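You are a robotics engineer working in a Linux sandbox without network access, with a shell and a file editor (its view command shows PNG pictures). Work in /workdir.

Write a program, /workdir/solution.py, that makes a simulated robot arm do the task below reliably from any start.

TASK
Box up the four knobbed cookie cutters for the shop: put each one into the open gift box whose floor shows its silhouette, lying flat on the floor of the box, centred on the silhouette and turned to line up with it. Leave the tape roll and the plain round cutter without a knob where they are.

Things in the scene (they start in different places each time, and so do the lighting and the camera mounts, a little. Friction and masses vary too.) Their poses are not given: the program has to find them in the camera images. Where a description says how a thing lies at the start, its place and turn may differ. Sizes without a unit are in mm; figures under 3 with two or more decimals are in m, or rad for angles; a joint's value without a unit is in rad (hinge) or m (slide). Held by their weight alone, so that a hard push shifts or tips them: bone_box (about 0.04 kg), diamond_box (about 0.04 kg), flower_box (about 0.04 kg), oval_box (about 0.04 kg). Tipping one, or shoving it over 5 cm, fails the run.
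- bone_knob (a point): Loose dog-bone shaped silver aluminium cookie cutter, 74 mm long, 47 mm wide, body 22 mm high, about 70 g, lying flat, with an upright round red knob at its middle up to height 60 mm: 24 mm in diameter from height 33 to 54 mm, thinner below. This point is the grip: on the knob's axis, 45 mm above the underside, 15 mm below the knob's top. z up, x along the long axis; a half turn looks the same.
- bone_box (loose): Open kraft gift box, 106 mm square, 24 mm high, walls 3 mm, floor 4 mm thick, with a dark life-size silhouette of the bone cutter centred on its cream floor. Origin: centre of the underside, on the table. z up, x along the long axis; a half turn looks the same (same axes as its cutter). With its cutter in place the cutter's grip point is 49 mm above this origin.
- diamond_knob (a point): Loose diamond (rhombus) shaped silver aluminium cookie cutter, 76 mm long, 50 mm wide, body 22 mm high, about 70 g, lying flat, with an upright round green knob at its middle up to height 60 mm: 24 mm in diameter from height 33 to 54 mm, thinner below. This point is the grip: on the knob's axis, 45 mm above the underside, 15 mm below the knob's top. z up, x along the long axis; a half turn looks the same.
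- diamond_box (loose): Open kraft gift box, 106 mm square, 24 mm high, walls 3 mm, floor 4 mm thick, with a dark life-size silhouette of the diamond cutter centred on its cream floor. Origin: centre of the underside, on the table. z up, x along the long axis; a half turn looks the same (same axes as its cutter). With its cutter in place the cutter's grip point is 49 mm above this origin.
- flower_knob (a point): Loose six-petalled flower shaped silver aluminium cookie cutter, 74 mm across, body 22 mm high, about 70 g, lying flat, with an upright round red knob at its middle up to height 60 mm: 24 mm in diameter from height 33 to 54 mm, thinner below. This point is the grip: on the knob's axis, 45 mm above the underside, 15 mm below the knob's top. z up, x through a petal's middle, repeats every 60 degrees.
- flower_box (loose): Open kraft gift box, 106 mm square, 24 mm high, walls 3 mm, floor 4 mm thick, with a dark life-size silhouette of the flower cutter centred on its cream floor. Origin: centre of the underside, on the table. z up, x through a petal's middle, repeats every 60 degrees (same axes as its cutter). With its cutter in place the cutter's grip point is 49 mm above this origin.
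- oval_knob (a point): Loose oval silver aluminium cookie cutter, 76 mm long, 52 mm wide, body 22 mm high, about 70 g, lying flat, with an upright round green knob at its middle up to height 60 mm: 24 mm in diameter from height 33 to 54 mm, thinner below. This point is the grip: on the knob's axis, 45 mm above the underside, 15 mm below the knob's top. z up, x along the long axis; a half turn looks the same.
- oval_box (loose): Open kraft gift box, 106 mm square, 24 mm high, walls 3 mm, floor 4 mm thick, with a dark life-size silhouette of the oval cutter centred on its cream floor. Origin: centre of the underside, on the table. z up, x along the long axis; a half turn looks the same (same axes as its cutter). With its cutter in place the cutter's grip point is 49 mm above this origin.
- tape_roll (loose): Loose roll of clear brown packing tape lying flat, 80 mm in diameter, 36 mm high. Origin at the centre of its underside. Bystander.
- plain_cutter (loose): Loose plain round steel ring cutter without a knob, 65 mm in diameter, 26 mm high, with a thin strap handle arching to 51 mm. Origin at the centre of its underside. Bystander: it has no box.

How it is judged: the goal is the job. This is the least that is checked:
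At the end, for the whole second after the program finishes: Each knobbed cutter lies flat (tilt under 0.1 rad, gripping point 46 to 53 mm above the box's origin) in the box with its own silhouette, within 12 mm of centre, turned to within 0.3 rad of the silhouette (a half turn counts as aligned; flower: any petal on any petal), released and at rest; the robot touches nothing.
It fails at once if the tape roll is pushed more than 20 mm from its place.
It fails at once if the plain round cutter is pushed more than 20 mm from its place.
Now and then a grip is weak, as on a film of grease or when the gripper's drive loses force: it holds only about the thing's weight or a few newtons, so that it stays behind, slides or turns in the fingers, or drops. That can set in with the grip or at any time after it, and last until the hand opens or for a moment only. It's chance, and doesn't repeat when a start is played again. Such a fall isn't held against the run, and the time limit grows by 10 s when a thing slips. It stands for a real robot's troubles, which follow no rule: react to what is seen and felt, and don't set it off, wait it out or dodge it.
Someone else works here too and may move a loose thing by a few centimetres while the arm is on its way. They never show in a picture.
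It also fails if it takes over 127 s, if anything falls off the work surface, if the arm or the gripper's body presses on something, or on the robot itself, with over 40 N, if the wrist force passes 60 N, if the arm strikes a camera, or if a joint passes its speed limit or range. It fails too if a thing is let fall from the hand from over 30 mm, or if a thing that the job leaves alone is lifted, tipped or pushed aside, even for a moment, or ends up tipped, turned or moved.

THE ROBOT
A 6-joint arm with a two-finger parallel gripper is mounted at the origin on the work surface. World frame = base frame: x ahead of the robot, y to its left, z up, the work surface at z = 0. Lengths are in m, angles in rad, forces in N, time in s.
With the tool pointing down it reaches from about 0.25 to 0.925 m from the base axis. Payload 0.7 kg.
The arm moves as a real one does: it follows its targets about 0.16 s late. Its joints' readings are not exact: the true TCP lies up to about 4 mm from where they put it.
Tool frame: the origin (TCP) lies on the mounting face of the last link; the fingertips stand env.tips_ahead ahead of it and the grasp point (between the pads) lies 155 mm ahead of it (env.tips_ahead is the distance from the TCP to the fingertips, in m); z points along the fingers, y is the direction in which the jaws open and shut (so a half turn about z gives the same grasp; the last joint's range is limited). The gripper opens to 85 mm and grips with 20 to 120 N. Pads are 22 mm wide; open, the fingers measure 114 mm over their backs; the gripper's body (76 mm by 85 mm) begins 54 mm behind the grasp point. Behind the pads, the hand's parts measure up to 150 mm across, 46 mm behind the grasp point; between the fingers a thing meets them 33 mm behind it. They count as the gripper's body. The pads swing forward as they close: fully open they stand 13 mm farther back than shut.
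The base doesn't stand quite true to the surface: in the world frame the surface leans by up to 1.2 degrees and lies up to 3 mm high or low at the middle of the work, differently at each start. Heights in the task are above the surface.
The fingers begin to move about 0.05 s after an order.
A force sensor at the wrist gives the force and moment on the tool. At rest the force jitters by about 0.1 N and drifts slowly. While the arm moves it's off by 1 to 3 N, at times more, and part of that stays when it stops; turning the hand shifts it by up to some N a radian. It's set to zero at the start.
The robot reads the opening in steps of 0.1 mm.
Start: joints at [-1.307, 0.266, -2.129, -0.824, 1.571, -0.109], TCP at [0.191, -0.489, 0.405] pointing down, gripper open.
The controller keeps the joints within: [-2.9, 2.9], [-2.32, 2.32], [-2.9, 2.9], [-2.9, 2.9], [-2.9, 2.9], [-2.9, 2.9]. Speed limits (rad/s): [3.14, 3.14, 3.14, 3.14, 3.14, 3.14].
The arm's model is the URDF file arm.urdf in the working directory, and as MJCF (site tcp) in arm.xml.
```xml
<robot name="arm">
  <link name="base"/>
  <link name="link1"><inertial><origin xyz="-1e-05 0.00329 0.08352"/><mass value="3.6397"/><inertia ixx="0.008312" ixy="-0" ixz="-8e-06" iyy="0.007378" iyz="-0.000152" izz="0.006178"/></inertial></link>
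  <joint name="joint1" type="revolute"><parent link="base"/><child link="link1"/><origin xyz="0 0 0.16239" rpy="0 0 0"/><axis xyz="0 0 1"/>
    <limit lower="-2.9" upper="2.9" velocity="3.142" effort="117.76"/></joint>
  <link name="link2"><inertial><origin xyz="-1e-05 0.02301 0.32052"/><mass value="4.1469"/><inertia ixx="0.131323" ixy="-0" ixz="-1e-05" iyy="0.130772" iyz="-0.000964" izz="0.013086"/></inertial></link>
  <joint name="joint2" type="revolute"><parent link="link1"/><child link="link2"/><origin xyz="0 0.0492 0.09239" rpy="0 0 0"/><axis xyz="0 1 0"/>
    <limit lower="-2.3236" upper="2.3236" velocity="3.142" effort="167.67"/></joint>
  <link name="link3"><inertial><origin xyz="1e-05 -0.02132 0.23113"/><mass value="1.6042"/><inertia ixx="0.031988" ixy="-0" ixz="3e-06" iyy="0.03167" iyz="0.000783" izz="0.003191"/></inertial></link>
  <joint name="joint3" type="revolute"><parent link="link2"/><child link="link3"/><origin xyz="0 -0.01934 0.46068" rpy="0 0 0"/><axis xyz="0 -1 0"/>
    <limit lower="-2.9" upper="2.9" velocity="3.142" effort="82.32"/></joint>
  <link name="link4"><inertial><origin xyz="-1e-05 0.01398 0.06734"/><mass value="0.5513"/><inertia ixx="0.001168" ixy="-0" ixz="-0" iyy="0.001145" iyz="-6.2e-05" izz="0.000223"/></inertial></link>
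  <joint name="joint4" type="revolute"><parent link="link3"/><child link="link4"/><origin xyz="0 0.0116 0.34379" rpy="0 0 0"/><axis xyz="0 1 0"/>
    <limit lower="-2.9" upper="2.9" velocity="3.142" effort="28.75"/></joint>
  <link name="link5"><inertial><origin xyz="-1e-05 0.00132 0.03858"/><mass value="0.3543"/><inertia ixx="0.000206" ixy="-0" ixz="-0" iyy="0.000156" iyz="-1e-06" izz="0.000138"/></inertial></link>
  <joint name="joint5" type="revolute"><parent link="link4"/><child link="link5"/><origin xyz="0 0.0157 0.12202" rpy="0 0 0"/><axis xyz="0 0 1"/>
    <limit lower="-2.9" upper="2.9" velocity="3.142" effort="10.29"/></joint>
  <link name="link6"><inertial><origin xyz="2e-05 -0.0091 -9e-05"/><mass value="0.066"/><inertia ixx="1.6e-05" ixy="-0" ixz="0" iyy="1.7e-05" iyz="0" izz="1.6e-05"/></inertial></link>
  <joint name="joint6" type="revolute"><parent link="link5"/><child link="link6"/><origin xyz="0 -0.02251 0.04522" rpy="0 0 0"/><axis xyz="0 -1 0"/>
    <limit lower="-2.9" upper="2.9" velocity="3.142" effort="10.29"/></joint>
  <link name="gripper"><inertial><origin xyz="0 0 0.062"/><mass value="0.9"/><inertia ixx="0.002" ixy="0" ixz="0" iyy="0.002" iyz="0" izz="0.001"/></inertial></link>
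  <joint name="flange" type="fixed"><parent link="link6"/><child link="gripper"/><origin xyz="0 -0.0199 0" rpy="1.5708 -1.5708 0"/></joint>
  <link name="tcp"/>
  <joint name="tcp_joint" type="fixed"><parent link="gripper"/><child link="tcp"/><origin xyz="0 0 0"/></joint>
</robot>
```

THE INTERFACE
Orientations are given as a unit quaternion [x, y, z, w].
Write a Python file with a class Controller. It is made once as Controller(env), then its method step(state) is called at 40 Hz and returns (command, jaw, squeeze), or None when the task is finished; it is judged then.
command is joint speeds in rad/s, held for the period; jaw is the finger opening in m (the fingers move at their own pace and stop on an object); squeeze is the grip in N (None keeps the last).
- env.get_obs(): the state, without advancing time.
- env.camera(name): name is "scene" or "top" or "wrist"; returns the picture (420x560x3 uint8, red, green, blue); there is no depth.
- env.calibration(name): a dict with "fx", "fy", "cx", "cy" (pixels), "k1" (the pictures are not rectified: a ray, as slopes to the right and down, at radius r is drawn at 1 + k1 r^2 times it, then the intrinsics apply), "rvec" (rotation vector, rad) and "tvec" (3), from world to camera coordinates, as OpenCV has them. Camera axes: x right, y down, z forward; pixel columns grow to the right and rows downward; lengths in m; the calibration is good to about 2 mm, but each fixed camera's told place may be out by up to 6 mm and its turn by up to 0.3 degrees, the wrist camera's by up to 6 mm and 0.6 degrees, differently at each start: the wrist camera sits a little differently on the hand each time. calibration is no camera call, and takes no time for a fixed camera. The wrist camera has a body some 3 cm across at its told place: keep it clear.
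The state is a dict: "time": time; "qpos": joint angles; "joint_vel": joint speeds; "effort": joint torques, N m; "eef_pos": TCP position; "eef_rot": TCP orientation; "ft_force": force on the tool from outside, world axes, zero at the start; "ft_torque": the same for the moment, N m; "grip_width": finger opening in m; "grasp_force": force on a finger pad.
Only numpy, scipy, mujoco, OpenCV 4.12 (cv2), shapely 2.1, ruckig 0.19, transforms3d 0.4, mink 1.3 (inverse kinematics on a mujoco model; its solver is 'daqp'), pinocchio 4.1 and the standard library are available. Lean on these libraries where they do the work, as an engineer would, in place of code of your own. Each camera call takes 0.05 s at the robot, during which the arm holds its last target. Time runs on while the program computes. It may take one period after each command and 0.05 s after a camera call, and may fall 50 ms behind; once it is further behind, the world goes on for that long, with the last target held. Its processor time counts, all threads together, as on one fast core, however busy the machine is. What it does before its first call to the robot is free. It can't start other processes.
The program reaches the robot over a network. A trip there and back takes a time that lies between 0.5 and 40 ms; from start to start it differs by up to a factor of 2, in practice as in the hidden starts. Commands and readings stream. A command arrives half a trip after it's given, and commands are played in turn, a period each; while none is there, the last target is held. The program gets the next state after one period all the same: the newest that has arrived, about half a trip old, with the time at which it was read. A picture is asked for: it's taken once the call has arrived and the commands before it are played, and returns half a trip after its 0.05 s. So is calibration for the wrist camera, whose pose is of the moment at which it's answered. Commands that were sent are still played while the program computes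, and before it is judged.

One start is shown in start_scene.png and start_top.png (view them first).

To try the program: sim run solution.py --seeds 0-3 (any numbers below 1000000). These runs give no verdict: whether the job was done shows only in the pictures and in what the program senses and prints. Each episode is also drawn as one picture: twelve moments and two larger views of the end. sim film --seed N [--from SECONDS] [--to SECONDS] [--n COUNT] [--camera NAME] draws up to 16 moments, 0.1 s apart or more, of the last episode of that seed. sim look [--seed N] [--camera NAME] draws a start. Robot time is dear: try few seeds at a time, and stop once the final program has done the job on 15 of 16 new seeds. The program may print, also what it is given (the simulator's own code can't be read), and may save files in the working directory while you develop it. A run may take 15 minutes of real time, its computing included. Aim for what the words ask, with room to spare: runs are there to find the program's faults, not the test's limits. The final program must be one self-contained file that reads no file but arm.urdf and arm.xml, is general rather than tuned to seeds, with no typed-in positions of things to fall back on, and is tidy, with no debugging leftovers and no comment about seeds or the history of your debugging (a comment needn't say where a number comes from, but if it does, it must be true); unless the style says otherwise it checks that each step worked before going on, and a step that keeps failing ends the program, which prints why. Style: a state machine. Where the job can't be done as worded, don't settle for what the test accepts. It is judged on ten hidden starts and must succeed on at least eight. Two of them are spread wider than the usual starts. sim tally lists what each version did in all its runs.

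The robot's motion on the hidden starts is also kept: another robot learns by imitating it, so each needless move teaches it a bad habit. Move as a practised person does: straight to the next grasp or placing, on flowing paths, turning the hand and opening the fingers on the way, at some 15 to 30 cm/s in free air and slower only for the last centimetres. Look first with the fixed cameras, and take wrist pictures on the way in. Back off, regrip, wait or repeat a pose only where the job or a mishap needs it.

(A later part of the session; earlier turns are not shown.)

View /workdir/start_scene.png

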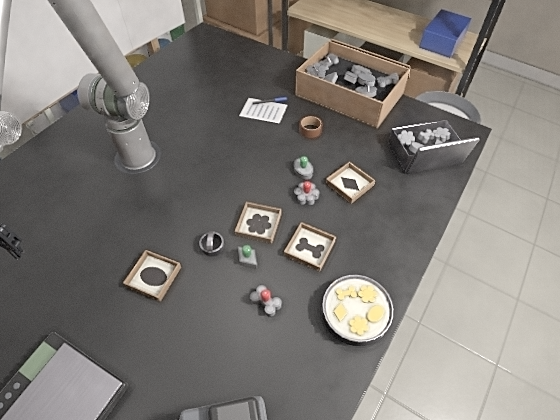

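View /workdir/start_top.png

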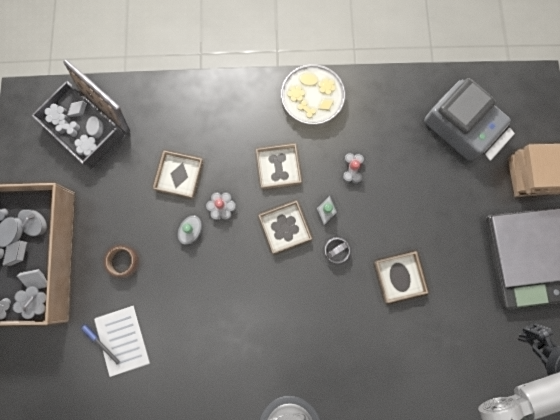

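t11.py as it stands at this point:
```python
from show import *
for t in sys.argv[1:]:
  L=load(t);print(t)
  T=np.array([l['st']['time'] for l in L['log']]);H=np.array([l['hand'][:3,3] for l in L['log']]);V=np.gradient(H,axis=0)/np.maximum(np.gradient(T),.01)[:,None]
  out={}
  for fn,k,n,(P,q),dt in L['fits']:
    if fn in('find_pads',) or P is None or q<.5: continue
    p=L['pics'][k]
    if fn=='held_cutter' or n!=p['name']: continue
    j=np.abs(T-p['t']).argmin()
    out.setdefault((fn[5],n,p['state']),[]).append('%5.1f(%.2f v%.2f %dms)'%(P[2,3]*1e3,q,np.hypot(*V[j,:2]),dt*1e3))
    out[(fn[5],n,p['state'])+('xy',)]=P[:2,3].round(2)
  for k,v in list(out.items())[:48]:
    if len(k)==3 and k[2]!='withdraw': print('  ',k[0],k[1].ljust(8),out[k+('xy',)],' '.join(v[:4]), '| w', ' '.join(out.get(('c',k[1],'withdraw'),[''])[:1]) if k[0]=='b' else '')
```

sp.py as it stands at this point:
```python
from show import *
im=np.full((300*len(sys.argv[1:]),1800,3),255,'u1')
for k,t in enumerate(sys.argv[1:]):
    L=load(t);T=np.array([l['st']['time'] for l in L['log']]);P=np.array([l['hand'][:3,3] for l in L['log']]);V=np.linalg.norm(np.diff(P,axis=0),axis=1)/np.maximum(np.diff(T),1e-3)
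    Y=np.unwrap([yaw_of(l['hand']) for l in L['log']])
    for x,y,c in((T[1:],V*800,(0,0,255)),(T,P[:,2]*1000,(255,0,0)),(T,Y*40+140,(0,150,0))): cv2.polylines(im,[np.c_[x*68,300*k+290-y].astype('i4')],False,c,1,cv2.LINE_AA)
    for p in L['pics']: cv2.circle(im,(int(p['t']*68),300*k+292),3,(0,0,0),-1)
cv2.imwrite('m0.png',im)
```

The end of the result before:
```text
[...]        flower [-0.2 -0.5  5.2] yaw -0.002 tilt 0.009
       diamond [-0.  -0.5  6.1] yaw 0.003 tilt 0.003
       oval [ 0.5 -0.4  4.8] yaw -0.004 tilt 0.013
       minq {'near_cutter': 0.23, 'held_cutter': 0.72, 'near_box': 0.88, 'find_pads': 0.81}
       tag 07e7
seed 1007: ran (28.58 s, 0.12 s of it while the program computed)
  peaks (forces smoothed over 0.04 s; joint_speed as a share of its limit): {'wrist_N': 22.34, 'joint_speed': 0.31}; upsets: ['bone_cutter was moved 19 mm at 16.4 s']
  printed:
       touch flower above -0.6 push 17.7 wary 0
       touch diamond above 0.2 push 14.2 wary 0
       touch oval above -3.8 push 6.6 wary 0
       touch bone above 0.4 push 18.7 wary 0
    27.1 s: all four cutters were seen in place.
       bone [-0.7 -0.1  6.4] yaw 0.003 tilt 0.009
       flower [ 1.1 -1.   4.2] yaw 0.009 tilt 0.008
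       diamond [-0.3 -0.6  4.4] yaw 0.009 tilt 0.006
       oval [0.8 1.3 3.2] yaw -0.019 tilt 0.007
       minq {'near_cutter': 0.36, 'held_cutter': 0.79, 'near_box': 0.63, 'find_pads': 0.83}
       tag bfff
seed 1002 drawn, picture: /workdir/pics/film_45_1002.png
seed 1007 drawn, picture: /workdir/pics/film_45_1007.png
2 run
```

```bash
cd /workdir && cat inj2.py; python3 t11.py 07e7 bfff; python3 sp.py 07e7 bfff; cat sp.py | tail -3
```

View /workdir/pics/film_45_1007.png

```text

_B2=Controller
class Controller(_B2):
    off=None
    def choose(s):
        if s.off is None:
            r=np.random.default_rng();s.off={}
            def rnd(a,b):
                t=r.uniform(0,6.28);return r.uniform(a,b)*np.array([np.cos(t),np.sin(t),0])
            for n in COLOUR:
                s.off[n]=rnd(.02,.032);s.boxes[n]=turned(pose(rnd(.025,.04))@s.boxes[n],r.uniform(-.4,.4));s.cutters[n]=pose(rnd(.025,.04))@s.cutters[n]
            s.cutters['oval'],s.cutters['diamond']=s.cutters['diamond'],s.cutters['oval']
        return super().choose()
    def carry(s):
        r=super().carry()
        if s.leg.confirmed and s.name in s.off:
            p,y,_=s.place_goal();o=s.off.pop(s.name);print('   prop',s.name,o.round(3),round(s.now['time'],1));s.motion.go_over(p+o,y);s.motion.go_to_height(p[2]+.028);return s.drop
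        return r
    def drop(s):
        s.jaw=.06 if .9<s.elapsed else 0
        if s.elapsed>1.2: return s.lost()
07e7
   c bone     [0.63 0.13]   8.2(0.62 v0.26 48ms)  -0.7(0.94 v0.03 31ms) | w 
   b bone     [0.61 0.3 ]   0.6(0.92 v0.16 7ms)  -2.8(0.94 v0.04 8ms) | w   1.0(0.75 v0.00 35ms)
   c oval     [0.56 0.42]  -0.3(0.95 v0.12 32ms)  -4.9(0.98 v0.01 27ms) | w 
   b oval     [0.5  0.13]  -1.8(0.88 v0.26 7ms)  -2.0(0.99 v0.01 12ms) | w   3.6(0.88 v0.00 23ms)
   c diamond  [0.41 0.31]  18.0(0.89 v0.16 43ms)   0.3(0.83 v0.03 27ms) | w 
   b diamond  [ 0.53 -0.14]  -0.5(0.88 v0.26 3ms)  -0.2(1.00 v0.00 7ms) | w   6.6(0.75 v0.00 43ms)
   c flower   [ 0.52 -0.02]   3.3(0.82 v0.12 27ms)   0.5(0.95 v0.02 29ms) | w 
   b flower   [ 0.56 -0.37]   1.2(0.96 v0.26 12ms)   1.8(0.99 v0.02 7ms) | w   8.0(0.87 v0.00 16ms)
bfff
   c flower   [ 0.41 -0.23]  -0.9(0.97 v0.12 27ms)  -1.1(0.97 v0.02 20ms) | w 
   b flower   [ 0.53 -0.05]  -0.5(0.63 v0.22 40ms)  -1.8(0.96 v0.04 8ms) | w   1.8(0.95 v0.00 27ms)
   c diamond  [0.71 0.08]   0.3(0.99 v0.12 19ms)   0.2(0.98 v0.02 23ms) | w 
   b diamond  [0.51 0.11]  -1.2(1.00 v0.26 7ms)  -3.2(1.00 v0.01 7ms) | w   0.8(0.82 v0.00 28ms)
   c oval     [ 0.62 -0.16]  -0.9(1.00 v0.26 19ms)  -0.4(1.00 v0.02 23ms) | w 
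   b oval     [0.64 0.3 ]  -3.5(0.79 v0.19 7ms)  -4.5(0.94 v0.02 7ms) | w  -0.6(0.93 v0.01 36ms)
   c bone     [0.57 0.44]  -4.5(0.94 v0.11 32ms)  -4.2(0.92 v0.09 32ms) | w 
   b bone     [ 0.38 -0.35]  -0.8(0.99 v0.26 7ms)  -1.8(0.98 v0.01 11ms) | w   2.4(0.81 v0.00 31ms)
    for x,y,c in((T[1:],V*800,(0,0,255)),(T,P[:,2]*1000,(255,0,0)),(T,Y*40+140,(0,150,0))): cv2.polylines(im,[np.c_[x*68,300*k+290-y].astype('i4')],False,c,1,cv2.LINE_AA)
    for p in L['pics']: cv2.circle(im,(int(p['t']*68),300*k+292),3,(0,0,0),-1)
cv2.imwrite('m0.png',im)
```

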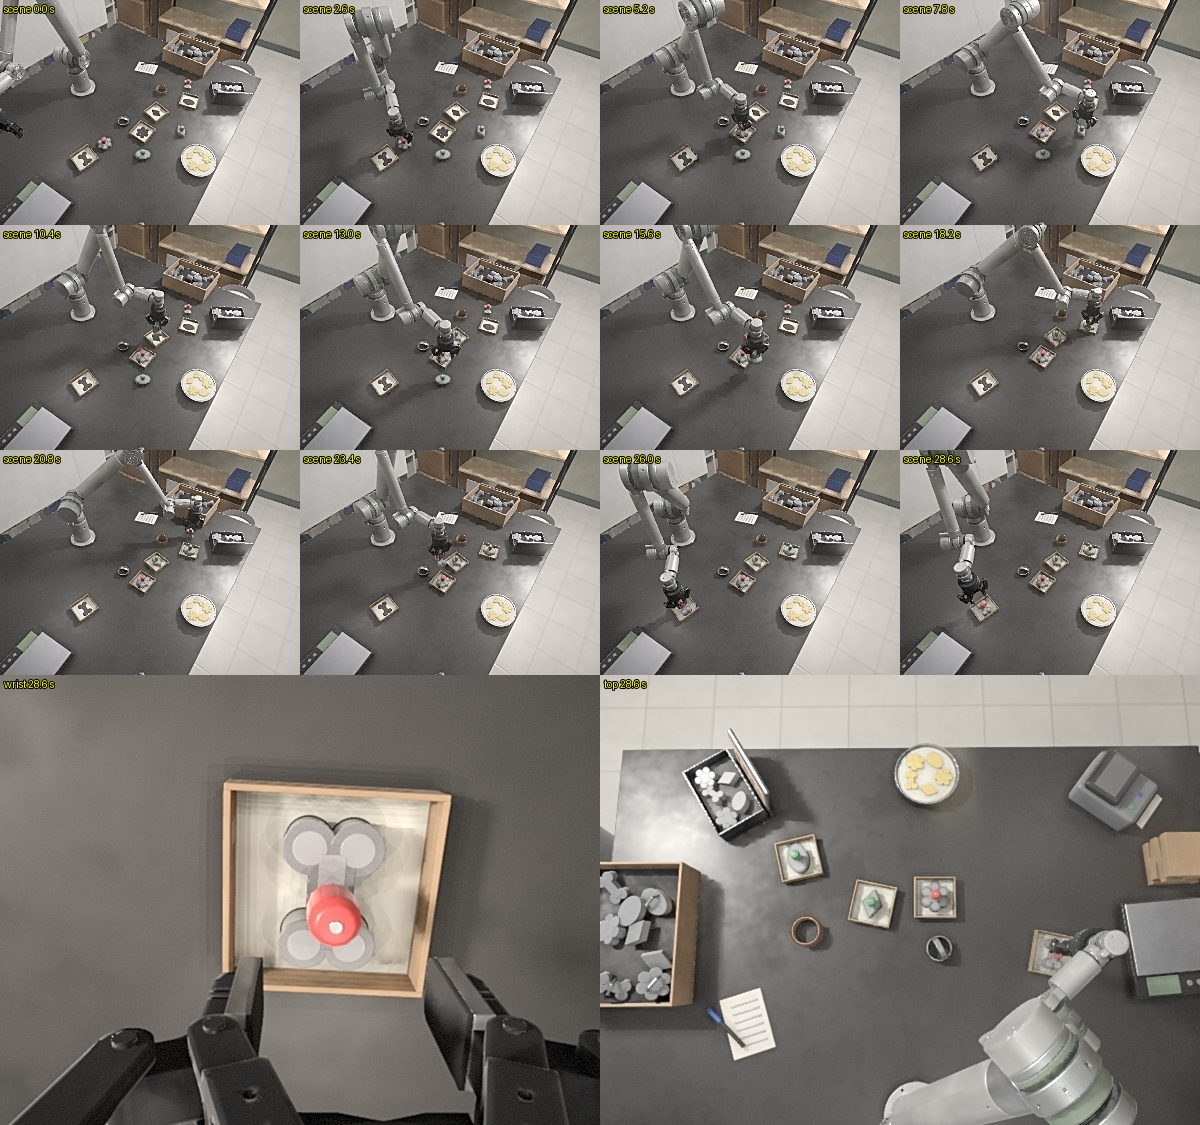

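View /workdir/m0.png

```bash
cd /workdir && cat solution.py hook.py inj2.py > devdrop.py && sim run devdrop.py --seeds 23
```

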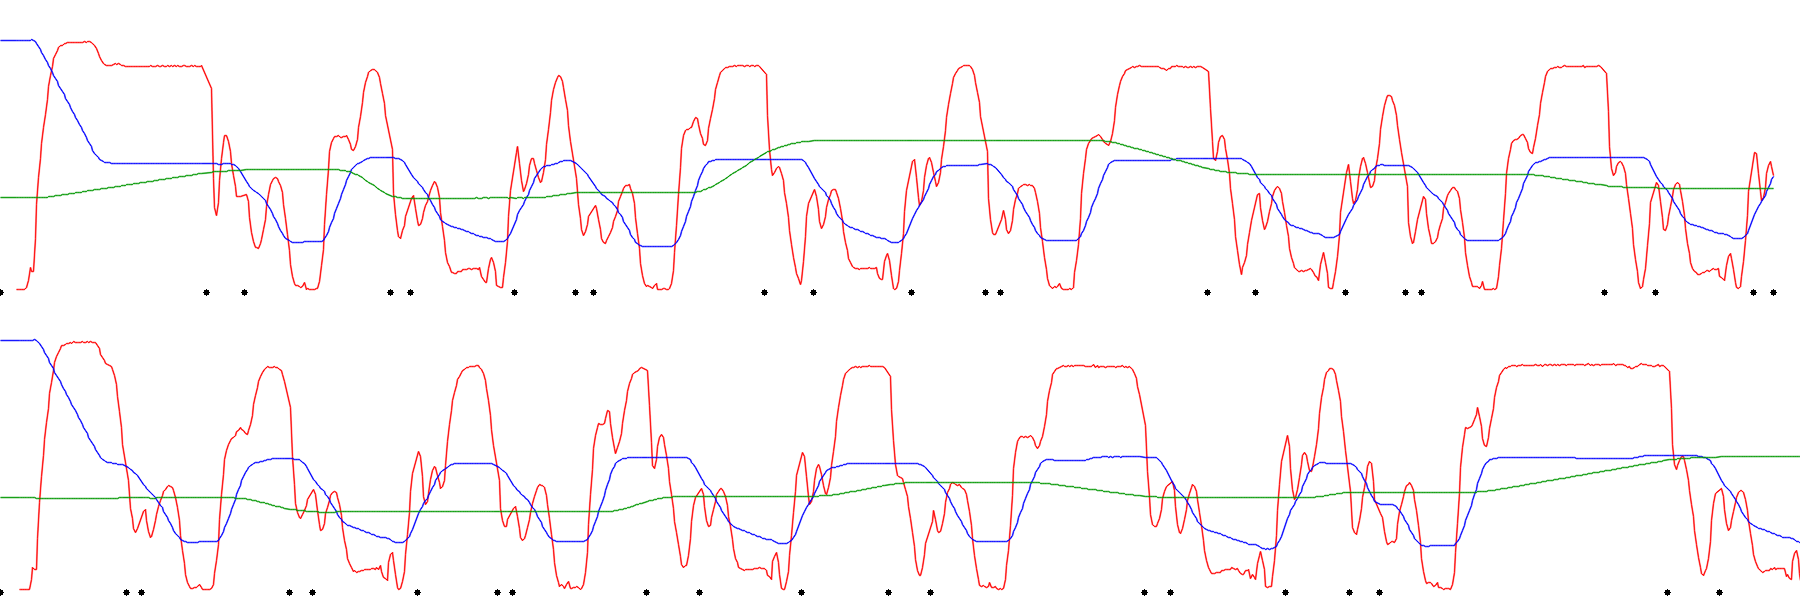

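```text
seed 23: ran (52.25 s, 1.06 s of it while the program computed)
  peaks (forces smoothed over 0.04 s; joint_speed as a share of its limit): {'wrist_N': 16.98, 'joint_speed': 0.51}; upsets: ['bone_cutter was moved 27 mm at 1.8 s']
  printed:
       prop oval [-0.001 -0.026  0.   ] 6.2
    7.4 s: the cutter slipped out (oval)
       touch oval above 7.9 push 6.3 wary 0
    16.5 s: the box or the held cutter was not seen clearly (bone)
       prop bone [ 0.03  -0.002  0.   ] 18.7
    19.9 s: the cutter slipped out (bone)
       touch bone above 3.6 push 7.1 wary 0
       prop diamond [-0.029 -0.003  0.   ] 30.5
    31.7 s: the cutter slipped out (diamond)
       touch diamond above 3.5 push 4.5 wary 1
       prop flower [-0.014 -0.018  0.   ] 43.9
    45.1 s: the cutter slipped out (flower)
       touch flower above 1.5 push 11.2 wary 0
    50.7 s: all four cutters were seen in place.
       bone [ 0.4 -0.   5.8] yaw -0.001 tilt 0.008
       flower [-0.7  0.9  5.6] yaw -0.001 tilt 0.009
       diamond [-2.3 -1.7  5.9] yaw -0.046 tilt 0.008
       oval [-2.3 -1.2  6.1] yaw 0.033 tilt 0.002
       minq {'near_cutter': 0.23, 'held_cutter': 0.32, 'near_box': 0.08, 'find_pads': 0.69}
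       tag 8eb7
seed 23 drawn, picture: /workdir/pics/film_46_23.png
1 run
```

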